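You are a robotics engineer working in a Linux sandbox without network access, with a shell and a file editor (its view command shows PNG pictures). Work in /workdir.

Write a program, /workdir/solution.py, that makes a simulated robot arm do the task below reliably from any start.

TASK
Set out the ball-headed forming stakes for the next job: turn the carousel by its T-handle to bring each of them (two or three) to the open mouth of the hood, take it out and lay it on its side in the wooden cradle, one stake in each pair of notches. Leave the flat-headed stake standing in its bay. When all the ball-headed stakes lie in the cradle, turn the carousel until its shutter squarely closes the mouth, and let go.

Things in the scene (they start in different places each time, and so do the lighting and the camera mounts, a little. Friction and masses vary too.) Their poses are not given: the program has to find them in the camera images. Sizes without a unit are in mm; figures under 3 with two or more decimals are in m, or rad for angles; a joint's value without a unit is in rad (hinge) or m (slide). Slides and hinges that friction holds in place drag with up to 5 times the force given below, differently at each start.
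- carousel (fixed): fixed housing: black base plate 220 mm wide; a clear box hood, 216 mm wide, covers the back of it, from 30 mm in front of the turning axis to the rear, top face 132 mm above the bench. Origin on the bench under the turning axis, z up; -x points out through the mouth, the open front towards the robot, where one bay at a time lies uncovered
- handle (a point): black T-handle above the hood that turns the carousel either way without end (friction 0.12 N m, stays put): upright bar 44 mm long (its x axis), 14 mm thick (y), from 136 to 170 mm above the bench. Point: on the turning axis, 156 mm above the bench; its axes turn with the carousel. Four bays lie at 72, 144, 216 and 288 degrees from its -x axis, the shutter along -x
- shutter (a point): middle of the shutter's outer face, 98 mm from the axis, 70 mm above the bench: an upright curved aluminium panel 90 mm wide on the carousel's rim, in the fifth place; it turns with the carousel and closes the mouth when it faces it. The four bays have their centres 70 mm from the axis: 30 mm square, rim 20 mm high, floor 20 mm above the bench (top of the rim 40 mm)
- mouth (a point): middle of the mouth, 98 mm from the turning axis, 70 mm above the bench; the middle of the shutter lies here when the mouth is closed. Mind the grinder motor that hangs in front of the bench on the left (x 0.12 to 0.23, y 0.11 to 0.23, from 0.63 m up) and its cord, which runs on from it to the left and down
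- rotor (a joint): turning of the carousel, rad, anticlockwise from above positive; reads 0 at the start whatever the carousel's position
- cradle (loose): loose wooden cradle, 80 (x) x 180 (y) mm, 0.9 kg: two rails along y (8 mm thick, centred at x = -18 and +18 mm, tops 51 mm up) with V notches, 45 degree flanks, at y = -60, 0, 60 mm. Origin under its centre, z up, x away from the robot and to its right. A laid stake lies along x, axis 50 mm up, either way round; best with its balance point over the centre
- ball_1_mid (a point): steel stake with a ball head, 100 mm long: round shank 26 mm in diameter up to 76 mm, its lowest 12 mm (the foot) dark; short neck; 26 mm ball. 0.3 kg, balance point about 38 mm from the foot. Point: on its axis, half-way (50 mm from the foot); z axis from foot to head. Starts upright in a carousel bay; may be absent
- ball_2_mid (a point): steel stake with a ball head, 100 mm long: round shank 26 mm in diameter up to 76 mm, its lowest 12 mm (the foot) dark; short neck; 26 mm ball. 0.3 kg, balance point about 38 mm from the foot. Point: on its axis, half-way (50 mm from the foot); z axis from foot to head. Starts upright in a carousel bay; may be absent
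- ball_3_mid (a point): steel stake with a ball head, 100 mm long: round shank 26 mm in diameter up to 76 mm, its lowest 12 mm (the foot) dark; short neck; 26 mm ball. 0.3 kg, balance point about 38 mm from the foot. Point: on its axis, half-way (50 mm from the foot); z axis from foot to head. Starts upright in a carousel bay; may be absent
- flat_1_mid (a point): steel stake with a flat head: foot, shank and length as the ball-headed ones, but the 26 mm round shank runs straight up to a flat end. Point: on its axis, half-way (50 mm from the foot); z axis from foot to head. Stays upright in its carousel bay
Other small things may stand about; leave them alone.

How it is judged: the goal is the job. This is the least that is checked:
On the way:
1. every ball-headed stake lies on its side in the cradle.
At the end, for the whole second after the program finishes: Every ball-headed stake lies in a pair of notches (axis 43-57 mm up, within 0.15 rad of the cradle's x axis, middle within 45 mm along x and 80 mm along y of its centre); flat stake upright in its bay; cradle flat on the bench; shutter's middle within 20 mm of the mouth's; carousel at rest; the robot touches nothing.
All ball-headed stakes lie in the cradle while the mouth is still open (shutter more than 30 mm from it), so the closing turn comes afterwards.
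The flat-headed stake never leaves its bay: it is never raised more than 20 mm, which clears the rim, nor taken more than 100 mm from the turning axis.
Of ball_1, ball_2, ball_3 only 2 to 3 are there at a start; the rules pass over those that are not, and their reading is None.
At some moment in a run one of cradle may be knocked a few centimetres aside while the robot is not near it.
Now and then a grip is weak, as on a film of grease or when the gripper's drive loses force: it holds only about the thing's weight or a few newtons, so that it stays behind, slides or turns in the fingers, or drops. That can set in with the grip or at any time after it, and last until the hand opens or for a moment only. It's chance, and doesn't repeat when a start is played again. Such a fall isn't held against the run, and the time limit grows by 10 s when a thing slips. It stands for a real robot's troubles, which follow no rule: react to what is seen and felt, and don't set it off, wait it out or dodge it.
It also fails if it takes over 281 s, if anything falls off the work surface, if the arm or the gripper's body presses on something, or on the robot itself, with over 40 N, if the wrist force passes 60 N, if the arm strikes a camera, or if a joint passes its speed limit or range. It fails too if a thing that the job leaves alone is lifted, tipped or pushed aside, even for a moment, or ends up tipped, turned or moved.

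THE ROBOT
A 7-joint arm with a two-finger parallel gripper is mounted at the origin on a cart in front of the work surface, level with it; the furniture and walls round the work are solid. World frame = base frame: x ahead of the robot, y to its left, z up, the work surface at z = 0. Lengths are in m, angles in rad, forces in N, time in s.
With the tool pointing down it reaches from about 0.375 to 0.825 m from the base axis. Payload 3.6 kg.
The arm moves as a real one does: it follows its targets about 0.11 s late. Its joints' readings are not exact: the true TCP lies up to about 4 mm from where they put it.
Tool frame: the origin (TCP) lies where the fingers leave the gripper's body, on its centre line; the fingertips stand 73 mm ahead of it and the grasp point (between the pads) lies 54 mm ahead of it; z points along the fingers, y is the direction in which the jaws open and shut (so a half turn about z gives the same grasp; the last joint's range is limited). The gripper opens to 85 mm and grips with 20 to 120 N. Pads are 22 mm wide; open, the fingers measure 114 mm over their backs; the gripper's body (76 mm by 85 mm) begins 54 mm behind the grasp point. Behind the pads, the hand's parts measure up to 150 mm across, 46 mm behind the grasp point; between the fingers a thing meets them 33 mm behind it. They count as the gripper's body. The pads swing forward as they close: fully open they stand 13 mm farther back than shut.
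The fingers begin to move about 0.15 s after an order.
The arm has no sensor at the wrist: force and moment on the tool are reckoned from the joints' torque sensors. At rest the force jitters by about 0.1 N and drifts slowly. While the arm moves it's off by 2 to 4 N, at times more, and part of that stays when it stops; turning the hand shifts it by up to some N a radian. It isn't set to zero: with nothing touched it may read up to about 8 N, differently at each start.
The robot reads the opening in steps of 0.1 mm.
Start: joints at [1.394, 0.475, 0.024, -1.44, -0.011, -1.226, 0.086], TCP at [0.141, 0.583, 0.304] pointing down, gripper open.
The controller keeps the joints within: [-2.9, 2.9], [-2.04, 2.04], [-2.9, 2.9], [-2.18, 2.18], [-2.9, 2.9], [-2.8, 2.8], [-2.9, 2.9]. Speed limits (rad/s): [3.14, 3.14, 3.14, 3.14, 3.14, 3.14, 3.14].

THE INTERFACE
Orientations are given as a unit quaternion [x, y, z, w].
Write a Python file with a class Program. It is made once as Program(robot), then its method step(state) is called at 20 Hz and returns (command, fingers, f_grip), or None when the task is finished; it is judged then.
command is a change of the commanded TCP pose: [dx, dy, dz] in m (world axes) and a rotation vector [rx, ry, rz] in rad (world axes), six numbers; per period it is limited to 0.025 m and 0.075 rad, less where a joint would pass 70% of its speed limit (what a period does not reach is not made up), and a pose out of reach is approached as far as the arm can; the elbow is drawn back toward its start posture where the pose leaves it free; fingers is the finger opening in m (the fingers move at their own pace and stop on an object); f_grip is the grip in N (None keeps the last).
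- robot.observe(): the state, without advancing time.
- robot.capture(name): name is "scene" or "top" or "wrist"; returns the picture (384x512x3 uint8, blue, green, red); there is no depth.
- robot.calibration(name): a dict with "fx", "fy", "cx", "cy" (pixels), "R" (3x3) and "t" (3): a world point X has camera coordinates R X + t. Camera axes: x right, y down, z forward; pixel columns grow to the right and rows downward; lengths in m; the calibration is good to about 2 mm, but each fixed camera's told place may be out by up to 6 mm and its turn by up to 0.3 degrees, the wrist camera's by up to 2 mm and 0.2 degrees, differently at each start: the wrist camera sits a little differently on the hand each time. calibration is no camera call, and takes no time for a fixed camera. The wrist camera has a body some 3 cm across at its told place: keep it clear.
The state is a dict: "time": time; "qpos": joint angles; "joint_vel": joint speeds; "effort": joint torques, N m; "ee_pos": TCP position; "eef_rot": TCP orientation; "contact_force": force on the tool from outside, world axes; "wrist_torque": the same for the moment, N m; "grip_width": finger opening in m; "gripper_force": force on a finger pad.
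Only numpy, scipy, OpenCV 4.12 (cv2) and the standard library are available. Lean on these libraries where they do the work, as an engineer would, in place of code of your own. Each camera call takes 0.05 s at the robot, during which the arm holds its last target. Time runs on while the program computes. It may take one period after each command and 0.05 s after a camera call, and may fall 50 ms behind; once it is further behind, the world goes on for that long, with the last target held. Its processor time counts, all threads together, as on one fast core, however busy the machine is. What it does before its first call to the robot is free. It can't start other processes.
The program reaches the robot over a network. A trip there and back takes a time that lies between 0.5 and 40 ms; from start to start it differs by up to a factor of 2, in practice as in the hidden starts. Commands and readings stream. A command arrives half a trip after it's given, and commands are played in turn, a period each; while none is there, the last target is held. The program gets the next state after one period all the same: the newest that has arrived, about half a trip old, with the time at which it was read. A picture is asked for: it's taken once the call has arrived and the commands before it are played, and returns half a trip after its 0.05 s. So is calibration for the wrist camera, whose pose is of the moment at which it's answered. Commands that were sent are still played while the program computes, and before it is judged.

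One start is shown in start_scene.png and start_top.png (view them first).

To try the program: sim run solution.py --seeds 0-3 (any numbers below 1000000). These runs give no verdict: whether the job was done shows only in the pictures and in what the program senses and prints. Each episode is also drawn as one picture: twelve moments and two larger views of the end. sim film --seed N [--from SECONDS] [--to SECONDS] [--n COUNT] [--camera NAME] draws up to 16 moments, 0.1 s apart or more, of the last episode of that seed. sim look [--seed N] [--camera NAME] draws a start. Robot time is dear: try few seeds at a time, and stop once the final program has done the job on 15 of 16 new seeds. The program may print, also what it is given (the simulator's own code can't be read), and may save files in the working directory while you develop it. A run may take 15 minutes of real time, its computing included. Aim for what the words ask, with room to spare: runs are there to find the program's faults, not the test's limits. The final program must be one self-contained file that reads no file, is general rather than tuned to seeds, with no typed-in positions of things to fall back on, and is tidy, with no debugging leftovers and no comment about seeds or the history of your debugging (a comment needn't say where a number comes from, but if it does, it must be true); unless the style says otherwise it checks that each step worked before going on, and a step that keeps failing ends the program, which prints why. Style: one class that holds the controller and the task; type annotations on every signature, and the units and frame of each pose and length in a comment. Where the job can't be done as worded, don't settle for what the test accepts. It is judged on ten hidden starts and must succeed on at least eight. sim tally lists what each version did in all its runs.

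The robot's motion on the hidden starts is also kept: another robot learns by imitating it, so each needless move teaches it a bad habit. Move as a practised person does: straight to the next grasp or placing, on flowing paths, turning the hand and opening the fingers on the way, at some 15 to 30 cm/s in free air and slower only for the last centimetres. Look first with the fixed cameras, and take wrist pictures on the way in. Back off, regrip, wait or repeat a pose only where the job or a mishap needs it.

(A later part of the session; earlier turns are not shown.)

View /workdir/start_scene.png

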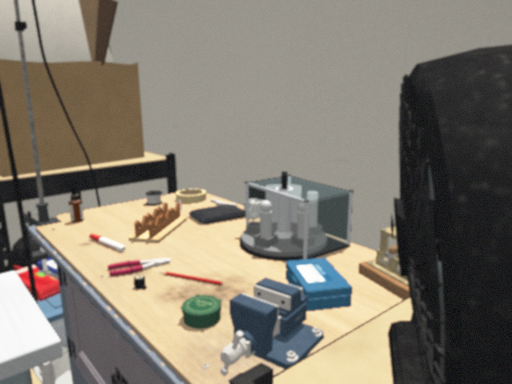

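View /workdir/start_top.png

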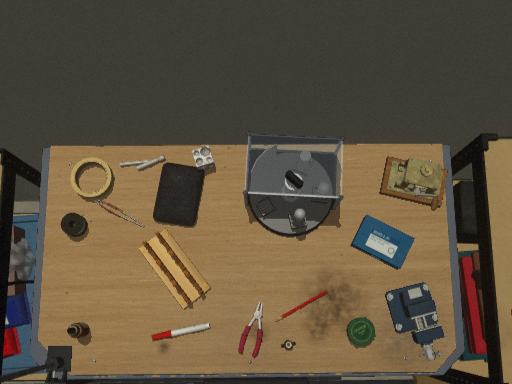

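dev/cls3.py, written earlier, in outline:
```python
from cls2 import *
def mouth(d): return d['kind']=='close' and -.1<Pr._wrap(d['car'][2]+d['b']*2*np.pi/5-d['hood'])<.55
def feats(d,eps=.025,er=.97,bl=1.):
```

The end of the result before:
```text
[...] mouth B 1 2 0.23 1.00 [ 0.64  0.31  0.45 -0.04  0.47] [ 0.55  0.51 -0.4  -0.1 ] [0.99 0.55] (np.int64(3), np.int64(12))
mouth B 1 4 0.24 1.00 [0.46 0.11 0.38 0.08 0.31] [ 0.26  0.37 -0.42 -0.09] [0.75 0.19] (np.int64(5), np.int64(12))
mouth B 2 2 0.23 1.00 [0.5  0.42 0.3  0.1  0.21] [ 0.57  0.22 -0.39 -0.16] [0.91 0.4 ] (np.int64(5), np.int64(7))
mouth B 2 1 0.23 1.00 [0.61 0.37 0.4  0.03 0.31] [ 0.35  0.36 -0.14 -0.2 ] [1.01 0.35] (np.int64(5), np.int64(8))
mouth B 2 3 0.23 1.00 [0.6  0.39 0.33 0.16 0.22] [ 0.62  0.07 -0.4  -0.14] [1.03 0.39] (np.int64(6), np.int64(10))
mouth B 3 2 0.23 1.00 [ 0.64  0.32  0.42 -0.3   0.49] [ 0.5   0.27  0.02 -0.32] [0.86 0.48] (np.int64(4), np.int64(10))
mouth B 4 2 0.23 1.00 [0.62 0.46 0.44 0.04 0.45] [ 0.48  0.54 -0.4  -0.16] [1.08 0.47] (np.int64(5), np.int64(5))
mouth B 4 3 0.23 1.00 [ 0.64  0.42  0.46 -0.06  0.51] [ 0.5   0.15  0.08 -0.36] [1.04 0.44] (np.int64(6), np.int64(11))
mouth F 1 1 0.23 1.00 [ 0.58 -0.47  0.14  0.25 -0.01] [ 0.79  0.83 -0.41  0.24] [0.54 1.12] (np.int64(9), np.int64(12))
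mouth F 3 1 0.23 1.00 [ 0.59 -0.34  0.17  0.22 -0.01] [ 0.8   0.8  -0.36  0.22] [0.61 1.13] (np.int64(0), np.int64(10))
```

```bash
cd /workdir && export OMP_NUM_THREADS=1; cat > dev/cls4.py <<'E'
from cls3 import *
np.set_printoptions(precision=2)
for eps,er,bl in[(.025,.97,1.),(.012,.97,1.),(.05,.97,1),(.025,.99,1.),(.025,.9,.7),(.025,.97,.7),(.025,.97,1.3)]:
    Fs=[feats(d,eps,er,bl) for d in D];K=[(d,f) for d,f in zip(D,Fs) if f[1]>.6]
    A=np.array([f[0].reshape(2,5,-1) for d,f in K]);S=np.array([f[2] for d,f in K]);lab=np.array([d['lab'] for d,f in K]);kind=np.array(['mouth' if mouth(d) else d['kind'] for d,f in K]);mm=np.isin(kind,['top','scene'])
    def sc(p):
        Wt=np.array([[1,p[0],p[1],p[3],p[4]],[1,p[0],p[2],p[3],0]]);return (A*Wt[None,:,:,None]).sum(2).max(2)
    def llr(p): T=sc(p);return p[5]*(T[:,0]-T[:,1]-p[6]-p[7]*S**2)
    def loss(p):
        l=llr(p);return np.logaddexp(0,-l[lab=='B']).mean()+np.logaddexp(0,l[lab=='F']).mean()+1e-3*(p[:5]**2).sum()+1e-4*p[5]**2
    r=minimize(loss,[.5,.5,.5,.5,0.1,10,-.1,.5],method='Powell');l=llr(r.x);T=sc(r.x).max(1)
    print(eps,er,bl,round(r.fun,3),r.x)
    for k in('top','scene','out','above','close','mouth'):
        m=kind==k;print('    ',k,'B',np.sort(l[m&(lab=='B')])[:4],np.median(l[m&(lab=='B')]).round(1),'F',np.sort(l[m&(lab=='F')])[::-1][:4],'| S',np.sort(T[m&(lab!='E')])[:3],'E',np.sort(T[m&(lab=='E')])[::-1][:3])
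E
python3 dev/cls4.py
```

```text
0.025 0.97 1.0 0.549 [ 1.3   1.16  1.55 -0.39  0.4   4.54  0.13  0.95]
     top B [0.81 1.99 2.04 2.43] 3.4 F [ 0.52 -0.28 -0.47 -0.74] | S [0.96 1.22 1.24] E [0.74 0.73 0.55]
     scene B [-3.37 -2.25 -0.94 -0.55] 2.7 F [ 0.93  0.83  0.76 -0.47] | S [0.81 0.82 0.87] E [1.1  1.04 0.88]
     out B [0.71 1.67 1.88 1.99] 2.5 F [-0.44 -1.5  -3.82 -4.58] | S [0.72 0.77 0.96] E [0.54 0.52]
     above B [-2.51 -2.45 -2.18 -2.11] 1.5 F [-1.85 -2.99 -3.1  -3.23] | S [0.28 0.5  0.59] E [1.23 1.19 1.04]
     close B [-3.71 -2.39  2.68  2.74] 3.6 F [-0.51 -0.52 -1.76 -3.53] | S [0.14 0.23 0.39] E [1.22 0.68 0.61]
     mouth B [2.78 3.41 3.5  3.67] 5.1 F [-5.06 -5.73] | S [1.15 1.19 1.63] E []
0.012 0.97 1.0 0.511 [ 1.18  0.9   2.27 -0.45  0.41  5.54  0.03  1.56]
     top B [0.07 1.82 1.93 2.29] 2.8 F [ 0.17 -0.7  -0.77 -0.95] | S [0.9  1.12 1.15] E [0.7  0.7  0.48]
     scene B [-3.82 -2.37 -1.06 -0.87] 2.8 F [ 0.89  0.85  0.76 -0.58] | S [0.78 0.79 0.83] E [1.07 1.   0.87]
     out B [2.46 2.82 2.94 3.07] 3.7 F [-0.2  -1.61 -3.67 -4.01] | S [0.66 0.67 0.67] E [0.42 0.36]
     above B [-2.71 -2.15 -1.92 -1.11] 1.9 F [-0.94 -3.33 -3.56 -3.73] | S [0.27 0.45 0.72] E [1.44 1.21 1.  ]
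     close B [-4.19 -2.68  3.75  4.56] 5.3 F [-0.62 -0.9  -2.02 -2.55] | S [0.09 0.21 0.39] E [1.15 0.65 0.6 ]
     mouth B [5.55 6.24 6.73 6.78] 8.3 F [-3.83 -4.62] | S [0.75 0.75 1.59] E []
0.05 0.97 1 0.61 [ 2.1   1.28  1.46  0.72  0.76  3.01 -0.01  0.87]
     top B [0.72 1.3  1.63 1.93] 3.6 F [ 0.82  0.32 -0.16 -0.42] | S [1.39 1.4  1.51] E [1.12 0.95 0.74]
     scene B [-3.31 -2.44 -0.94  0.59] 2.5 F [ 1.65  1.15  0.35 -0.8 ] | S [1.21 1.23 1.28] E [1.48 1.36 1.28]
     out B [-0.1   0.53  1.28  1.61] 2.3 F [-0.18 -1.18 -3.06 -3.65] | S [0.9  1.02 1.25] E [1.16 0.75]
     above B [-2.4  -2.14 -1.88 -1.81] 1.3 F [-1.93 -1.96 -2.2  -2.29] | S [0.41 0.78 1.  ] E [1.38 1.34 1.33]
     close B [-3.16 -2.13  0.99  1.  ] 2.9 F [-0.01 -0.19 -1.05 -3.99] | S [0.34 0.35 0.73] E [1.95 1.29 0.93]
     mouth B [1.18 1.4  1.41 2.37] 4.3 F [-5.17 -5.2 ] | S [1.62 1.68 1.9 ] E []
0.025 0.99 1.0 0.477 [0.98 1.49 1.23 0.03 0.02 5.78 0.24 0.66]
     top B [1.7  2.74 3.07 3.26] 4.0 F [-0.23 -0.74 -0.82 -1.1 ] | S [0.76 1.04 1.06] E [0.62 0.54 0.51]
     scene B [-3.63 -1.62 -0.44 -0.18] 2.4 F [ 1.06  0.82  0.48 -0.64] | S [0.64 0.83 0.85] E [1.02 0.84 0.6 ]
     out B [0.84 1.71 2.16 2.99] 3.3 F [-0.15 -1.62 -4.51 -5.17] | S [0.78 0.87 1.02] E [0.42 0.35]
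     above B [-2.8  -2.73 -1.52 -1.47] 2.5 F [-2.36 -2.89 -3.21 -3.7 ] | S [0.49 0.56 0.59] E [1.07 1.05 1.  ]
     close B [-3.93 -2.24  1.81  2.54] 3.4 F [-0.03 -0.32 -2.06 -3.34] | S [0.37 0.43 0.6 ] E [0.96 0.76 0.53]
     mouth B [1.58 2.33 2.4  3.58] 4.9 F [-6.02 -6.56] | S [1.21 1.26 1.35] E []
0.025 0.9 0.7 0.801 [ 0.78  0.36  0.92  3.28 -0.13  4.08  0.35  0.39]
     top B [-1.55 -0.1   0.31  0.42] 1.2 F [1.94 1.26 1.02 0.85] | S [-0.94 -0.16  0.2 ] E [0.63 0.41 0.32]
     scene B [-1.62 -1.2  -0.49 -0.23] 2.5 F [ 2.45  1.21 -1.13 -1.65] | S [-0.06  0.6   0.6 ] E [1.08 0.64 0.57]
     out B [-0.99 -0.24 -0.22  0.39] 0.7 F [ 0.16 -1.37 -2.96 -3.05] | S [0.77 1.26 1.27] E [0.5  0.28]
     above B [-2.33 -1.65 -1.39 -1.36] 0.3 F [ 0.14 -0.32 -1.71 -1.97] | S [0.63 0.63 0.69] E [1.25 0.96 0.93]
     close B [-3.   -0.89  1.95  2.46] 3.1 F [-0.38 -0.48 -1.6  -3.89] | S [0.71 0.9  1.01] E [1.47 1.25 0.91]
     mouth B [1.91 1.94 1.97 2.79] 3.8 F [-3.94 -4.56] | S [1.01 1.08 1.18] E []
0.025 0.97 0.7 0.679 [ 0.47  0.11  0.73 -0.34  0.47  8.84  0.08  0.43]
     top B [-0.19  0.84  1.6   1.97] 2.4 F [ 0.81  0.27  0.19 -0.15] | S [0.55 0.7  0.73] E [0.46 0.34 0.31]
     scene B [-2.68 -1.63 -1.21 -0.13] 2.2 F [ 1.07  0.74  0.44 -0.15] | S [0.44 0.45 0.46] E [0.84 0.62 0.54]
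     out B [0.63 0.7  0.81 1.03] 1.6 F [-0.01 -1.67 -2.57 -3.06] | S [0.56 0.69 0.75] E [0.31 0.22]
     above B [-2.66 -2.32 -1.99 -1.56] 0.6 F [-1.51 -2.7  -2.84 -3.  ] | S [0.3  0.39 0.43] E [0.75 0.71 0.62]
     close B [-4.26 -3.33  2.68  3.09] 3.8 F [ 0.01 -0.78 -1.51 -4.16] | S [0.14 0.18 0.41] E [0.48 0.41 0.36]
     mouth B [2.09 2.55 3.05 3.34] 3.5 F [-5.03 -5.53] | S [0.8  0.83 0.83] E []
0.025 0.97 1.3 0.449 [ 1.2   1.55  1.35  0.39 -0.07  5.53  0.17  0.73]
     top B [2.31 2.66 2.83 2.94] 3.9 F [-0.23 -0.24 -1.14 -1.42] | S [0.73 0.91 0.99] E [0.75 0.74 0.47]
     scene B [-3.95 -1.46 -0.54  0.27] 2.7 F [ 1.25  0.59  0.19 -0.7 ] | S [0.64 0.86 0.91] E [0.96 0.88 0.66]
     out B [1.15 1.67 2.24 3.06] 3.3 F [-0.07 -1.67 -4.69 -6.1 ] | S [0.78 0.91 0.97] E [0.49 0.32]
     above B [-2.79 -2.19 -1.8  -1.59] 2.8 F [-2.06 -3.01 -3.14 -3.61] | S [0.39 0.64 0.64] E [1.08 1.07 1.07]
     close B [-3.51 -2.13  1.27  2.45] 3.6 F [-0.21 -0.32 -2.1  -4.09] | S [0.35 0.53 0.53] E [1.13 0.87 0.56]
     mouth B [1.61 2.2  2.25 3.57] 5.2 F [-6.14 -6.98] | S [1.31 1.37 1.38] E []
```

```bash
cd /workdir && export OMP_NUM_THREADS=1; cat > dev/cls5.py <<'E'
from cls3 import *
np.set_printoptions(precision=2)
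def feats(d,eps=.025,bl=1.2,mode=0,er=.99):
    g,s,mm,X,eye=canon(d,U,W);h=hidden(d,X,eye)|(g<28)
    if d['kind'] not in('top','scene'): h|=Pr._project(d['v'],X)[...,1]>245
    gx,gy=sob(cv2.GaussianBlur(np.sqrt(g+4),(0,0),.7));z=gx+1j*gy;e=eps/max(mm,.7);ok=~h
    n=z/np.sqrt(abs(z)**2+e*e)*ok;out=[]
    cor=lambda a,t:cv2.matchTemplate(np.float32(np.dstack([a.real,a.imag])),np.float32(np.dstack([t.real,t.imag])),cv2.TM_CCORR)
    for flat in(0,1):
        u,w,side,cap,ball=render(s,flat);B=lambda a:cv2.GaussianBlur(np.float32(a),(0,0),max(.8,bl*mm))
        def edge(m): a,b=sob(B(m));t=a+1j*b;return t**2/(abs(t)+1e-6)
        if mode==0: L=edge(side)+edge(cap)+edge(ball);L=[cor(n*n,L)/abs(L).sum()]*2
        elif mode==1: sil=edge(side+cap+ball);cr=edge(side)+edge(cap)+edge(ball)-sil;L=[cor(n*n,t)/abs(t).sum() for t in(sil,cr)]
        elif mode==2: L=[cor(n*n,t)/abs(t).sum() for t in(edge(side+cap+ball),edge(cap if flat else ball))]
        elif mode==3: L=[cor(n*n,t)/abs(t).sum() for t in(edge(side+cap+ball),edge(cap))]
        m=B(cap if flat else ball)>er;t=-(u-1j*(w-2));t=t/(abs(t)+2)*m
        out.append(L+[(cor((.4-abs(n)**2)*ok+0j,m+0j) if flat else cor(n,t))/(m.sum()+20)])
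    return np.array(out),ok[R+5:R+32,R+4:-R-4].mean(),s
for a in[(.025,1.2,0),(.025,1.2,1),(.025,1.2,2),(.025,1.2,3),(.015,1.2,0),(.015,1.2,1),(.015,1.5,0),(.015,1.5,1)]:
    Fs=[feats(d,*a) for d in D];K=[(d,f) for d,f in zip(D,Fs) if f[1]>.75]
    A=np.array([f[0].reshape(2,3,-1) for d,f in K]);S=np.array([f[2] for d,f in K]);lab=np.array(['BFE'.index(d['lab']) for d,f in K]);kind=np.array(['mouth' if mouth(d) else d['kind'] for d,f in K])
    def ll(p):
        T=(A*np.array([1,p[0],p[1]])[:,None]).sum(2).max(2);L=p[2]*np.c_[T[:,0]-p[3]-p[4]*S**2,T[:,1],S*0+p[5]];L=np.exp(L-L.max(1,keepdims=1));return np.log(L/L.sum(1,keepdims=1)+.01)
    r=minimize(lambda p:-sum(ll(p)[lab==i,i].mean() for i in range(3))+1e-4*p[2]**2,[1,1.4,5,.2,.6,.5],method='Powell');l=ll(r.x)
    print(a,round(r.fun,3),r.x,len(K));mg=np.array([x[i]-np.delete(x,i).max() for x,i in zip(l,lab)])
    for k in('top','scene','out','above','close','mouth'):
        m=kind==k;print('    ',k,*[f"{'BFE'[i]}{(m&(lab==i)).sum()} {np.sort(mg[m&(lab==i)])[:3]}" for i in range(3)])
E
python3 dev/cls5.py
```

```text
(0.025, 1.2, 0) 1.136 [1.61 1.08 6.3  0.   0.6  0.85] 195
     top B31 [-0.94 -0.44  0.32] F12 [-2.04 -0.26 -0.04] E5 [3.56 3.82 4.03]
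     scene B24 [-4.44 -1.71 -0.7 ] F11 [-1.22 -0.29  0.13] E5 [-3.47 -2.3   1.43]
     out B11 [0.23 0.32 1.19] F5 [-0.37 -0.18  3.15] E2 [2.25 3.27]
     above B19 [-4.19 -1.44 -1.25] F11 [-0.67  0.6   0.95] E21 [-2.31 -1.35  0.1 ]
     close B12 [-2.68 -1.8   2.18] F4 [-2.19  0.59  1.62] E9 [-2.64 -0.27  0.62]
     mouth B11 [1.1  1.69 2.16] F2 [4.46 4.5 ] E0 []
(0.025, 1.2, 1) 1.196 [ 0.64  0.6  10.55  0.01  0.29  0.48] 195
     top B31 [-1.27 -0.54  0.04] F12 [-2.2  -0.56  0.16] E5 [3.57 3.7  3.86]
     scene B24 [-3.95 -1.77 -0.55] F11 [-0.89 -0.44 -0.07] E5 [-2.77 -1.83  1.62]
     out B11 [1.05 1.57 1.58] F5 [-0.33 -0.08  2.93] E2 [1.86 2.96]
     above B19 [-3.4  -1.29 -0.91] F11 [0.03 1.13 1.21] E21 [-2.51 -1.58 -0.1 ]
     close B12 [-3.33 -2.71  1.64] F4 [-2.86 -0.12  0.09] E9 [-2.94 -0.96  0.71]
     mouth B11 [0.84 1.25 1.7 ] F2 [4.51 4.53] E0 []
(0.025, 1.2, 2) 1.418 [1.31 1.04 5.53 0.39 0.21 0.68] 195
     top B31 [-1.05  0.89  1.  ] F12 [-1.89  0.42  0.44] E5 [3.16 3.33 4.03]
     scene B24 [-2.2  -1.65 -1.56] F11 [-3.24 -2.82 -0.17] E5 [-3.3  -1.28  1.27]
     out B11 [1.6  1.65 1.87] F5 [-2.13 -0.58  2.52] E2 [1.45 1.92]
     above B19 [-2.11 -1.2  -0.52] F11 [-0.61  0.12  0.85] E21 [-2.01 -1.76 -0.45]
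     close B12 [-3.5  -1.77  2.24] F4 [-2.81 -1.65 -1.26] E9 [-1.37 -0.72 -0.52]
     mouth B11 [1.9  2.07 2.22] F2 [4.03 4.18] E0 []
(0.025, 1.2, 3) 1.298 [ 0.99  0.81  7.87 -0.    0.27  0.62] 195
     top B31 [-1.67 -0.46  0.22] F12 [-2.42 -0.17  0.18] E5 [1.88 2.97 3.32]
     scene B24 [-2.88 -1.36  0.05] F11 [-0.9  -0.84 -0.07] E5 [-3.74 -1.25  1.72]
     out B11 [-0.64  0.62  0.89] F5 [-1.57 -0.43  3.06] E2 [2.12 2.78]
     above B19 [-2.74 -1.56 -0.68] F11 [-1.54 -0.15  1.11] E21 [-2.09 -1.79 -0.13]
     close B12 [-2.97 -1.47  0.97] F4 [-3.17 -1.3  -0.98] E9 [-2.09 -0.82 -0.32]
     mouth B11 [1.95 2.14 2.69] F2 [4.42 4.5 ] E0 []
(0.015, 1.2, 0) 1.22 [1.5  1.07 6.17 0.03 0.69 0.75] 195
     top B31 [-1.23 -0.73  0.1 ] F12 [-1.72 -0.54 -0.14] E5 [3.5  3.84 3.9 ]
     scene B24 [-4.39 -1.39 -0.77] F11 [-1.03 -0.15  0.23] E5 [-3.59 -2.55  1.08]
     out B11 [0.11 0.35 1.6 ] F5 [-0.19 -0.03  2.67] E2 [2.79 3.53]
     above B19 [-4.11 -1.46 -1.39] F11 [-1.18  0.32  0.74] E21 [-2.2  -2.13  0.09]
     close B12 [-2.92 -2.04  2.2 ] F4 [-1.81  0.95  1.84] E9 [-3.16 -0.55  0.17]
     mouth B11 [1.24 1.68 2.22] F2 [4.46 4.46] E0 []
(0.015, 1.2, 1) 1.279 [0.69 0.62 9.77 0.01 0.37 0.46] 195
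     top B31 [-1.39 -0.78 -0.05] F12 [-1.84 -0.75 -0.35] E5 [3.28 3.69 3.82]
     scene B24 [-3.92 -1.59 -0.68] F11 [-0.71 -0.31 -0.01] E5 [-2.9  -2.09  1.28]
     out B11 [0.81 1.16 1.47] F5 [-0.12  0.02  2.37] E2 [2.37 3.25]
     above B19 [-3.44 -1.34 -0.93] F11 [-0.32  0.89  1.04] E21 [-2.36 -2.31 -0.06]
     close B12 [-3.57 -2.97  1.61] F4 [-2.56  0.06  0.21] E9 [-3.38 -1.38  0.4 ]
     mouth B11 [0.86 1.08 1.74] F2 [4.51 4.51] E0 []
(0.015, 1.5, 0) 1.29 [ 1.69  1.01  6.13 -0.08  0.65  0.86] 195
     top B31 [-0.53 -0.25 -0.18] F12 [-1.99 -0.96 -0.46] E5 [2.51 3.7  3.97]
     scene B24 [-4.51 -1.69 -1.34] F11 [-0.64  0.08  0.8 ] E5 [-3.64 -2.74  0.39]
     out B11 [0.1  1.08 1.78] F5 [-0.38 -0.14  2.53] E2 [3.19 3.89]
     above B19 [-4.12 -0.69 -0.62] F11 [-1.56  0.13  0.5 ] E21 [-2.13 -2.03  0.37]
     close B12 [-2.42 -1.55  1.96] F4 [-1.85  0.88  2.09] E9 [-3.97 -1.26  0.09]
     mouth B11 [0.44 0.79 1.57] F2 [4.56 4.57] E0 []
(0.015, 1.5, 1) 1.394 [ 0.61  0.54 10.79 -0.02  0.3   0.43] 195
     top B31 [-0.76 -0.73 -0.55] F12 [-2.22 -1.35 -0.95] E5 [2.73 3.76 3.79]
     scene B24 [-3.94 -1.32 -0.82] F11 [-0.66 -0.57  0.42] E5 [-2.79 -2.01  1.24]
     out B11 [0.77 1.11 1.53] F5 [-0.57  0.39  2.45] E2 [2.61 3.47]
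     above B19 [-3.13 -0.54  0.06] F11 [-0.7   0.94  1.  ] E21 [-2.59 -2.52 -0.18]
     close B12 [-3.14 -2.49  1.68] F4 [-2.23  0.38  0.52] E9 [-4.15 -1.08 -0.77]
     mouth B11 [0.05 0.19 0.94] F2 [4.58 4.59] E0 []
```

```bash
cd /workdir && cat dev/dry.py dev/arm.py; sed -n 1,80p dev/cyc.py; cat dev/peaks.py
```

```text
import sys;sys.path.insert(0,'/workdir')
from cyc import *
import solution
class Dry(solution.Program):
    def _survey(s):
        s.pose=np.array([.141,.583,.25,1.335,0,0]);s.carousel=np.array(s.cfg[0],float);s.hood_yaw=s.cfg[1];s.cradle=np.array(s.cfg[2],float)
        for b,c in zip((1,2,3,4),s.cfg[3]): s.evidence[b]={'b':(50,-20),'f':(50,20),'e':(-50,0)}[c]
    def _view(s,n): return None
    def _look_at_carousel(s,*a,**k): return True
    def _look_at_stake(s,b): return s._bay_centre(b)
    def _find_cradle(s,v): return s.cradle.copy(),1
    def _fit_cradle(s,v,p,r): return s.cradle.copy(),1
def dry(cfg,v=True,cls=Dry):
    P=cls(None);P.cfg=cfg;W=[];ph=[];w=.085;ws=[];ro=[];tk=[]
    while len(W)<3000:
        r=P.step(dict(time=len(W)/20,contact_force=np.zeros(3),grip_width=w,ee_pos=np.zeros(3)))
        if r is None:break
        g=P.job.gi_yieldfrom;nm=g.gi_code.co_name;w+=np.clip(max(r[1],.026 if nm!='_turn' else .014)-w,-.005,.005)
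        W.append(P.pose.copy());ph.append(nm);ws.append(w);ro.append(P.carousel[2]-P.hood_yaw);tk.append(g.gi_frame.f_locals.get('bay',tk[-1] if tk else 0))
    return analyse(np.array(W),ph,ws,ro,tk,np.r_[P.carousel[:2],P.hood_yaw],v)
def analyse(W,ph,ws,ro,tk,car,v,Q=None):
    R=solution.Program._rotation(W).as_matrix();T=W[:,:3]-.054*R[:,:,2]
    if Q is None: Q=btrack(Q0[None],T[None],R[None])[0]
    g=grinder(Q);sp=np.r_[0,np.abs(np.diff(Q,axis=0)).max(1)*20];lim=(LIM-np.abs(Q)).min(1);rows=[]
    i=0
    while i<len(W):
        j=i
        while j<len(W) and ph[j]==ph[i]:j+=1
        cc=np.full(5,1.)
        for k in range(i,j,2):
            if ph[i]=='_turn' and ws[k]<.035 and k>i+20:continue
            X=np.vstack([T[k]+hand_pts(ws[k])@R[k].T,surf(Q[k:k+1])[0]]);X=X[X[:,2]<.25]
            if len(X): a,b=car_clear(X,car,ro[k],tk[k] if ph[i]!='_turn' else None);cc=np.minimum(cc,np.r_[a,b])
        rows.append(np.r_[g[i:j].min(0),cc,lim[i:j].min(),-sp[i:j].max()])
        if v: print('%-8s %4.1f'%(ph[i],(j-i)/20),rows[-1].round(3),W[j-1,3].round(2),Q[j-1].round(2))
        i=j
    return np.min(rows,0),len(W)/20
if __name__=='__main__':
    np.set_printoptions(precision=3,linewidth=200)
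    print('motor shaft roof wall shutter stakes handle lim speed')
    print(dry(([.652,-.122,1.4],-.12,[.499,.156,-.86],'fbbb')))
    rng=np.random.default_rng(0)
    for i in range(int(sys.argv[1])):
        c=list('fbb'+rng.choice(['b','e']));rng.shuffle(c)
        cfg=([rng.choice([.64,.68]),rng.choice([-.135,-.085]),rng.uniform(-3.14,3.14)],rng.choice([-.25,0]),[rng.uniform(.47,.51),rng.uniform(.15,.2),rng.uniform(-.96,-.73)],c)
        print(np.array(cfg[0]),cfg[1],''.join(c),*dry(cfg,False))
from batch import *
# cylinders: (frame index, end a, end b, radius) in link frames; origin index into ps
def frames(q):
    N=len(q);R=np.tile(np.eye(3),(N,1,1));p=np.tile(OFF[0],(N,1));out=[]
    for i in range(7):
        R=R@brot(AX[i],q[:,i]*SG[i]);out.append((p,R));p=p+R@OFF[i+1]
    return out
CYL=[(1,[0,-.17,0],[0,.04,0],.062),(1,[0,0,.0],[0,0,.16],.04),(1,[0,0,.15],[0,0,.36],.056),(1,[0,0,.36],[0,0,.44],.042),
 (3,[0,-.018,0],[0,.139,0],.05),(3,[0,.02,.06],[0,.139,.06],.02),(3,[0,0,.05],[0,0,.14],.02),(3,[0,0,.14],[0,0,.29],.038),(3,[0,0,.29],[0,0,.38],.022),
 (5,[0,-.01,0],[0,.095,0],.03),(6,[0,0,0],[0,0,.17],.029),(6,[0,0,.17],[0,0,.244],.04)]
def cyls(q):
    F=frames(q);return [(F[i][0]+F[i][1]@np.array(a,float),F[i][0]+F[i][1]@np.array(b,float),r) for i,a,b,r in CYL]
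def surf(q,n=10):
    F=frames(q);out=[]
    for i,a,b,r in CYL:
        a,b=np.array(a,float),np.array(b,float);d=(b-a)/np.linalg.norm(b-a);u=np.array([1.,0,0]);v=np.cross(d,u);an=np.linspace(0,2*np.pi,n,endpoint=False)
        L=np.concatenate([a+(b-a)*s+r*(np.cos(an)[:,None]*u+np.sin(an)[:,None]*v) for s in np.linspace(0,1,max(2,int(np.linalg.norm(b-a)/.04)+1))])
        if r==.05: L=np.concatenate([L]+[b+rr*(np.cos(an+rr*50)[:,None]*u+np.sin(an+rr*50)[:,None]*v) for rr in (.012,.025,.038,.05)])
        out.append(F[i][0][:,None]+np.einsum('nij,mj->nmi',F[i][1],L))
    return np.concatenate(out,1)
if __name__=='__main__':
    log,pics=load('look0');ims=[]
    for j,c in [(3,'top'),(5,'top'),(5,'scene'),(4,'wrist')]:
        im,k=pics[j][c];im=cv2.resize(im,None,fx=2,fy=2)
        for p in proj(k,surf(pics[j]['st']['qpos'][None],24)[0]):
            if np.abs(p).max()<2000: cv2.circle(im,tuple((p*2+.5).astype(int).tolist()),1,(0,0,255),-1)
        ims.append(im)
    cv2.imwrite('pics/ma.png',grid(ims,2))
from arm import *
DOWN=Ro.from_euler('x',np.pi)
def rotof(W):
    W=np.atleast_2d(W);return Ro.from_rotvec(np.c_[W[:,4:],np.zeros(len(W))])*Ro.from_euler('z',W[:,3])*DOWN
def pose(pt,yaw,lean=0,reach=0.054):
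    # lean>0: fingers point away from the camera side
    W=np.r_[0,0,0,yaw,-lean*np.sin(yaw),lean*np.cos(yaw)];W[:3]=pt-reach*rotof(W).as_matrix()[0][:,2];return W
def back(W,d,up=0): return W+np.r_[-d*rotof(W).as_matrix()[0][:,2]+[0,0,up],0,0,0]
def timed(C,v0=0,v1=0,V=0.28,Wm=1.35):
    C=np.array(C);k=min(3,len(C)-1);u=np.linspace(0,1,240)
    W=BSpline(np.r_[[0]*k,np.linspace(0,1,len(C)-k+1),[1]*k],C,k)(u);R=rotof(W)
    ds=np.maximum(np.linalg.norm(np.diff(W[:,:3],axis=0),axis=1),(R[1:]*R[:-1].inv()).magnitude()*V/Wm)+1e-9
    s=np.r_[0,np.cumsum(ds)];v=np.minimum(V,np.sqrt(np.minimum(v0**2+2*.5*s,v1**2+2*.4*(s[-1]-s))))
    t=np.r_[0,np.cumsum(2*ds/(v[1:]+v[:-1]))];n=int(np.ceil(t[-1]*20))
    return np.stack([np.interp(np.arange(1,n+1)/n*t[-1],t,w) for w in W.T],1)
def hand_pts(w):
    a=np.arccos((w/2-.0057)/.0575)-.872;c,s=np.cos(a),np.sin(a)
    piv=np.array([.0306,.0549]);r=lambda y,z:piv+[c*y-s*z,s*y+c*z];el=r(.0315,-.0038);en=r(.037,.044);tip=en[1]+.0505
    P=[]
    for A,B,hx in[(el+[.0065,0],en+[.0065,0],.0135),(en+[.0065,0],[w/2+.0145,tip-.03],.0135),([w/2+.0145,tip-.03],[w/2+.008,tip],.011),([w/2,tip-.037],[w/2,tip],.011)]:
        for u in np.linspace(0,1,5):
            y,z=np.array(A)*(1-u)+np.array(B)*u;P+=[[sx*hx,sy*y,z-.09] for sx in(1,-1) for sy in(1,-1)]
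    for z in(-.085,-.06,-.04,-.02):P+=[[.038*np.cos(t),.043*np.sin(t),z] for t in np.linspace(0,6.28,12)]
    P+=[[.08+.02*x,.013+.02*y,-.07+.02*z] for x,y,z in[(1,0,0),(0,1,0),(0,-1,0),(0,0,1),(0,0,-1),(.7,0,.7),(.7,0,-.7)]]
    return np.array(P)
def car_clear(X,car,rotor,skip=None):
    # X (n,3) -> distance to hood roof/posts, shutter, stakes; rotor: direction of shutter from the mouth, ccw
    L=(X-[car[0],car[1],0])@rot(2,car[2])
    d=[dbox(L,[-.034,-.112,.126],[.112,.112,.135]),np.minimum(dbox(L,[-.034,.104,0],[.112,.112,.135]),dbox(L,[-.034,-.112,0],[.112,-.104,.135]))]
    M=L@rot(2,rotor);a=np.linspace(-.48,.48,7);dz=np.maximum(0,M[:,2]-.122);F=M*[1,1,0]
    d.append(np.hypot(np.maximum(0,dpoly(F,np.c_[-.097*np.cos(a),.097*np.sin(a),0*a])-.002),dz))
    d.append(np.min([np.hypot(np.maximum(0,np.linalg.norm(F-[-.07*np.cos(b*1.2566),-.07*np.sin(b*1.2566),0],axis=1)-.013),dz) for b in range(1,5) if b!=skip],0))
    return np.array(d).min(1), dbox(M,[-.022,-.007,.13],[.022,.007,.17]).min()
def grinder(Q):
    X=surf(Q);F=X.reshape(-1,3);f=lambda d:d.reshape(X.shape[:2]).min(1)
    return np.c_[f(dbox(F,[.12,.11,.63],[.23,.23,1.05])),f(dpoly(F,[[.17,.144,.65],[.183,.17,-.2]]))-.006]
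TH=np.radians(55);AL=np.radians(24);PHI=np.radians(44)
def cycle(car,cr,turn,bay,notch,q,W,lean=0):
    """from pose W (after a lay): handle, turn, pick, lay"""
    segs=[];H=np.array([car[0],car[1],.163]);r1=AL-bay*1.2566;r0=r1-turn
    heading=np.arctan2(car[1],car[0])+PHI;ypick=heading-np.pi
    ys=[y for y in car[2]+r0+np.pi*np.arange(-4,5) if max(abs(y+.15),abs(y+turn+.15))<2.6]
    y0=min(ys,key=lambda y:abs(y-W[3])+abs(y+turn-ypick)+.3*abs(y-W[3]))
    sg=1 if np.cos(y0+turn/2+.5)>0 else -1
    G=pose(H,y0,sg*lean);G1=pose(H,y0+turn,sg*lean)
    A=back(G,0,.05)
    segs.append(('tohandle',timed([W,back(W,.06,.02),np.r_[(W[:3]+A[:3])/2+[0,0,.1],(W[3:]+A[3:])/2],back(A,0,.03),A,G]),.04,r0,None))
    segs.append(('turn',np.array([G]*12+[pose(H,y,sg*lean) for y in timed([np.r_[H,y0,0,0],np.r_[H,y0+turn,0,0]],Wm=1.1)[:,3]]+[G1]*8),.014,None,None))
    S=np.r_[car[:2]-.07*np.array([np.cos(car[2]+AL),np.sin(car[2]+AL)]),.09];K=pose(S,ypick,TH,.059)
    B=back(K,.07,.01);M=np.r_[B[:3]+[.02,-.03,.1],(G1[3:]+3*B[3:])/4]
    segs.append(('topick',np.vstack([timed([G1,back(G1,0,.04),back(G1,0,.05)+np.r_[-.03,-.04,0,(B[3:]-G1[3:])*.2],M,back(B,.03),B,K]),[K]*10]),.044,r1,bay))
    C=np.r_[cr[:2]+rot(2,cr[2])[:2,:2]@[.04,notch],.05];Lp=pose(C,cr[2]+np.pi,TH-np.pi/2,.059)
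    U=back(K,0,.03);O=back(U,.05,.03);A=back(Lp,0,.05);M=np.r_[.52,-.06,.27,(O[3:]+A[3:])/2];M[3:]=M[3:]
    segs.append(('carry',np.vstack([timed([K,U,O,M,back(A,.03,.02),A,Lp]),[Lp]*12]),.026,r1,bay))
    out=[]
    for nm,Ws,w,ro,skip in segs:
        R=rotof(Ws).as_matrix();Q=btrack(q[None],Ws[None,:,:3],R[None])[0];q=Q[-1];g=grinder(Q[::2]).min(0)
        cc=np.full(4,np.nan);hh=np.nan
        if ro is not None:
            X=(Ws[::2,None,:3]+np.einsum('nij,mj->nmi',R[::2],hand_pts(w))).reshape(-1,3);X=np.vstack([X,surf(Q[::3]).reshape(-1,3)]);X=X[X[:,2]<.25]
            cc,hh=car_clear(X,car,ro,skip)
        out.append((nm,len(Ws)/20,g,cc,hh,(LIM-np.abs(Q)).min(0),np.abs(np.diff(Q,axis=0)).max()*20,q))
    return out,q,Lp
if __name__=='__main__':
  import sys
  np.set_printoptions(precision=3,linewidth=220);lean=float(sys.argv[1])
  for car,cr in [([.64,-.087,0],[.48,.2,-.75]),([.64,-.135,-.25],[.5,.15,-.95]),([.68,-.087,-.25],[.48,.15,-.85])]:
    car=np.array(car);cr=np.array(cr);print(car,cr)
    q=np.array([-0.28,0.66,0.48,-1.56,0.17,-1.28,-2.21]);W=pose(np.r_[cr[:2],.06],cr[2]+np.pi,TH-np.pi/2);q=settle(q,W[:3],rotof(W).as_matrix()[0],20,0)[-1]
    for turn,bay,notch in[(-1.2566,2,-.06),(-2.51,4,0),(1.2566,1,.06),(2.51,2,0)]:
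        out,q,W=cycle(car,cr,turn,bay,notch,q,W,lean);print(' turn',turn)
        for o in out: print('  %-9s%.1f'%o[:2],o[2],o[3],round(o[4],3),'lim',o[5].min().round(2),o[5].argmin()+1,'sp',o[6].round(1),o[7].round(2))
from fake import *
from cyc import grinder
def peaks(s):
    L,P=loadrun(s);F=np.array([l[0]['contact_force'] for l in L]);Q=np.array([l[0]['qpos'] for l in L]);g=grinder(Q);out=[];i=0
    while i<len(L):
        j=i
        while j<len(L) and L[j][2].split('/')[0]==L[i][2].split('/')[0]:j+=1
        d=np.linalg.norm(F[i:j]-np.median(F[i:j],0),axis=1);k=i+d.argmax()
        out.append(f"{L[i][2].split('/')[0]}:{d.max():.0f}N@{L[k][0]['time']:.1f}");i=j
    print(s,' '.join(out),'grinder',g.min(0).round(3),[round(L[k][0]['time'],1) for k in g.argmin(0)],'lim',(LIM-np.abs(Q)).min().round(2))
if __name__=='__main__':
  for s in sys.argv[1:]: peaks(s)
```

```bash
cd /workdir && export OMP_NUM_THREADS=1; cat dev/batch.py; cat > dev/map.py <<'E'
from dry import *
np.set_printoptions(precision=0,linewidth=200)
Rf=lambda W:solution.Program._rotation(W)
L,_=__import__('fake').loadrun(0);k=[i for i,l in enumerate(L) if l[2]=='_lay/_open'][0];q0=L[k][0]['qpos'];W0=L[k][1]
xs=np.arange(.38,.71,.08);ys=np.arange(.32,-.25,-.08)
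def run(z,lean,spin):
    G=np.array([[x,y,z,spin,*lean] for x in xs for y in ys]);u=np.r_[np.linspace(0,1,60),[1]*60][None,:,None];W=W0+u*(G[:,None]-W0)
    R=Rf(W.reshape(-1,6)).as_matrix().reshape(len(G),-1,3,3);Q=btrack(np.tile(q0,(len(G),1)),W[...,:3]-.054*R[...,2],R)
    g=grinder(Q[:,-1]);lim=(LIM-np.abs(Q[:,-1])).min(1);return (np.minimum(g.min(1),.099)*1e3).reshape(len(xs),-1),lim.reshape(len(xs),-1)
for z in(.02,.11):
  for lean in[(0,0)]+[.6*np.array([np.cos(a),np.sin(a)]) for a in(0.8,0,-.8,-1.57,-2.36)]:
    g,l=run(z,lean,1.);print(z,np.round(lean,2).tolist());print(np.c_[g[::-1],np.full(len(xs),-1),l[::-1]*100].astype(int))
E
python3 dev/map.py
```

```text
from model import *
from scipy.interpolate import BSpline
def brot(ax,a):
    c,s=np.cos(a),np.sin(a);R=np.zeros(a.shape+(3,3));i,j=((1,2),(2,0),(0,1))[ax]
    R[...,ax,ax]=1;R[...,i,i]=c;R[...,j,j]=c;R[...,j,i]=s;R[...,i,j]=-s;return R
def bfk(q):
    N=len(q);R=np.tile(np.eye(3),(N,1,1));p=np.tile(OFF[0],(N,1));ps=[p*0,p];ax=[]
    for i in range(7):
        ax.append(R[:,:,AX[i]]*SG[i]);R=R@brot(AX[i],q[:,i]*SG[i]);p=p+R@OFF[i+1];ps.append(p)
    ax=np.stack(ax,1);ps=np.stack(ps,1)
    J=np.concatenate([np.cross(ax,p[:,None]-ps[:,1:8]),ax],2).transpose(0,2,1)
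    return p,R@rot(2,np.pi),J,ps
def btrack(q,P,R,gain=0.41,eps=0.06,lam=1e-4):
    out=[]
    for k in range(P.shape[1]):
        for it in range(2):
            p0,R0,J,_=bfk(q);D=R[:,k]@R0.transpose(0,2,1)
            e=np.c_[P[:,k]-p0,0.5*np.c_[D[:,2,1]-D[:,1,2],D[:,0,2]-D[:,2,0],D[:,1,0]-D[:,0,1]]]
            v=0*q
            if it==0:
                n=np.linalg.svd(J)[2][:,-1];v=n*((n*MASK*(Q0-q)).sum(1)/((n*n*MASK).sum(1)+eps)*gain*0.05)[:,None]
            e=e-(J@v[...,None])[...,0]
            q=q+v+(J.transpose(0,2,1)@np.linalg.solve(J@J.transpose(0,2,1)+lam*np.eye(6),e[...,None]))[...,0]
        out.append(q)
    return np.stack(out,1)
def bballs(q):
    p,R,J,ps=bfk(q);out=[];r=[]
    def seg(a,b,rad,n):
        for u in np.linspace(0,1,n): out.append(a+(b-a)*u);r.append(rad)
    y,z=R[:,:,1],R[:,:,2]
    seg(ps[:,2],ps[:,3],0.06,10);seg(ps[:,3],ps[:,4],0.06,2);seg(ps[:,4],ps[:,5],0.055,9);seg(ps[:,5],ps[:,7],0.05,2);seg(ps[:,7],p-0.02*z,0.047,5)
    seg(p-0.055*y+.008*z,p+0.055*y+.008*z,0.025,3);seg(p-0.04*y+.06*z,p+0.04*y+.06*z,0.02,3)
    out.append(p+R@[0.08,0.013,-0.07]);r.append(0.025)
    return np.stack(out,1),np.array(r)
def bclear(q):
    X,r=bballs(q);sh=X.shape[:2];F=X.reshape(-1,3);f=lambda d:(d.reshape(sh)-r).min(1)
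    H=X[:,23:];own=(np.linalg.norm(H[:,:,None]-X[:,None,:8],axis=-1)-r[23:,None]-0.065).min((1,2))
    base=(dpoly(H.reshape(-1,3),[[0,0,0],[0,0,.25]]).reshape(len(q),-1)-r[23:]-0.085).min(1)
    return np.c_[f(dbox(F,[.12,.11,.63],[.23,.23,1.05])),f(dpoly(F,[[.17,.144,.65],[.183,.17,-.2]]))-.006,f(dpoly(F,[[.282,.45,0],[.27,.39,.96]]))-.01,f(dbox(F,[.216,.59,-1],[.9,1.,.46])),own,base]
def cma(f,x,sig,iters,N=120,seed=0):
    rng=np.random.default_rng(seed);n=len(x);C=np.diag(sig**2);mu=N//4;w=np.log(mu+.5)-np.log(np.arange(1,mu+1));w/=w.sum();best=(1e9,x);pc=np.zeros(n)
    for it in range(iters):
        L=np.linalg.cholesky(C+1e-12*np.eye(n));Y=rng.standard_normal((N,n))@L.T;c=f(x+Y);o=np.argsort(c)
        if c[o[0]]<best[0]:best=(c[o[0]],x+Y[o[0]])
        S=Y[o[:mu]];m=w@S;x=x+m;pc=0.8*pc+0.6*m/np.sqrt(w@w);C=0.85*C+0.13*(S.T*w)@S+0.02*np.outer(pc,pc)
    return best
0.02 [0, 0]
[[  3   5   0  -1  14  32  50  67  -1 102 100  92  87  85  87  92 100]
 [  1   7   8   2   4  28  48  66  -1  85  73  66  61  59  61  65  73]
 [  2   0  -1   0   0  22  46  66  -1  62  51  43  38  36  38  43  51]
 [  0   0   0  -2   0   1  32  68  -1  42  31  23  17  16  17  22  31]
 [  0   0   0   0  -1   0   7  58  -1  25  13   4  -1  -3  -1   4  13]]
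0.02 [0.42, 0.43]
[[39 10  5 -1  6  5 20 38 -1 49 60 71 78 82 83 83 81]
 [ 0 11  0  9  6 -3 14 30 -1 74 85 91 96 98 97 97 96]
 [ 6  0  8 -1  5  3  6 23 -1 92 99 88 78 71 68 68 71]
 [ 7 -1  1 11  3  0 -2 16 -1 93 76 63 53 47 43 43 46]
 [24 11  5 -3  1  3  1  5 -1 71 55 42 32 25 21 21 24]]
0.02 [0.6, 0.0]
[[  8  10   2  10  25  42  52  99  -1  57  56  64  70  71  69  62  55]
 [ 11   3   0  10  25  39  54  66  -1  79  86  91  93  93  92  89  84]
 [  0   3   3   4  18  37  51  65  -1  97 102  93  88  86  88  92 100]
 [ -2   5  -5  -2  13  30  49  65  -1  86  74  66  61  60  61  65  73]
 [ 10   0   7   5   5  27  46  63  -1  63  52  43  38  36  37  42  50]]
0.02 [0.42, -0.43]
[[  5  13  29  46  57  69  83  99  -1  83  87  89  89  87  82  75  62]
 [ -1  11  29  44  60  71  85  99  -1 100 102  99  99 102 100  95  87]
 [  3   6  24  43  58  72  84  99  -1  81  74  71  71  74  80  89 102]
 [  0   3  17  38  57  73  85  99  -1  57  50  47  47  50  56  65  77]
 [  0   0  10  32  54  72  85  99  -1  36  29  26  25  28  34  43  56]]
0.02 [0.0, -0.6]
[[  7  26  45  61  74  88  99  99  -1  91  87  86  87  92 101  99  91]
 [  3  26  44  61  76  89  99  99  -1  66  62  60  62  67  75  86 101]
 [  2  20  43  62  78  90  99  99  -1  44  39  38  40  44  52  63  77]
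 [  0   0  14  50  78  92  99  99  -1  24  19  18  20  25  33  44  58]
 [  0   0   0  33  80  94  99  99  -1   7   1   0   1   6  15  27  41]]
0.02 [-0.43, -0.42]
[[  1   5  36  58  74  86  99  99  -1  58  51  48  48  52  58  67  80]
 [  0   5  36  69  82  92  99  99  -1  35  27  24  26  30  37  47  59]
 [  0   0  57  87  87  96  99  99  -1  12   2  -2   4  12  19  29  41]
 [ -2   0  33  11  71  99  99  99  -1  -6 -19 -27  -3  -2   3  13  26]
 [  0   0   0   2  58  99  99  99  -1 -22 -37 -19 -21 -18 -10   0  14]]
0.11 [0, 0]
[[  2   5   0   4  12  33  53  68  -1 111 106  97  92  90  92  97 106]
 [ -1   0   0   0   4  28  49  67  -1  90  78  70  66  64  66  70  78]
 [  0   0  -3   0   0   0  10  55  -1  66  55  48  43  41  43  48  56]
 [ -3   0   0   0  -2   0   0  28  -1  47  35  27  22  20  22  27  36]
 [  0   0  -1   0   0   0   0  18  -1  30  18   9   3   1   3   9  18]]
0.11 [0.42, 0.43]
[[  6   6   9   6   2   8  20  36  -1  46  48  78  87  91  93  92  90]
 [ -1  10   1   9   0  -2  11  30  -1  77  94 101 106 103 100 100 103]
 [  2  -2  10   3   9   0   1  24  -1 101 105  91  81  74  71  70  74]
 [  5   3  -1   0   0  -4  -4  16  -1  96  79  66  56  49  46  46  49]
 [  4   0   0  -1   0   0  -3   7  -1  74  58  45  34  27  23  23  26]]
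0.11 [0.6, 0.0]
[[  1   2   2   9  24  41  59  74  -1  43  44  58  67  69  67  57  47]
 [ 14   9   0   7  24  38  54  65  -1  84  92  97  99 100  99  97  92]
 [  4   0   5   1  20  34  51  66  -1 107 105  96  91  89  91  96 104]
 [  5   4   1  -3  13  30  47  63  -1  89  78  69  64  63  64  68  76]
 [  0   0   0  -2   0  14  44  63  -1  66  55  46  41  39  40  45  52]]
0.11 [0.42, -0.43]
[[  0  14  30  44  58  68  80  99  -1  92  96  98  98  96  91  79  49]
 [ -4  13  27  45  58  71  82  97  -1 111 105 102 102 105 110 105  94]
 [  4   7  22  41  58  71  82  97  -1  84  77  74  74  77  83  92 106]
 [ -4   0   0  12  40  70  83  96  -1  60  54  50  50  53  59  68  80]
 [  0  -2   0   0   7  49  84  96  -1  39  33  29  29  31  37  47  59]]
0.11 [0.0, -0.6]
[[  5  26  42  59  74  85  99  99  -1  95  90  89  91  96 104 109 100]
 [ -1  17  30  58  74  86  99  99  -1  69  65  63  65  70  78  89 104]
 [  0   0   0  22  63  87  99  99  -1  47  43  41  43  48  55  66  80]
 [  0   0   0   6  43  86  99  99  -1  28  23  21  23  28  36  47  61]
 [  0   0   0   0  28  72  99  99  -1  10   5   3   5  10  19  30  45]]
0.11 [-0.43, -0.42]
[[  0   0   0  17  56  82  93  99  -1  61  55  52  52  55  62  71  83]
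 [  0   0   0   4  39  79  96  99  -1  40  33  31  31  35  41  50  62]
 [ -2   0   0   0  26  65  97  99  -1  20  13  12  13  17  23  33  45]
 [  0   0   0   0  10  51  99  99  -1   1  -4  -3  -3   0   7  17  30]
 [ -2   0   0   0   0  42  95  99  -1 -14 -12 -18 -19 -15  -7   4  18]]
```

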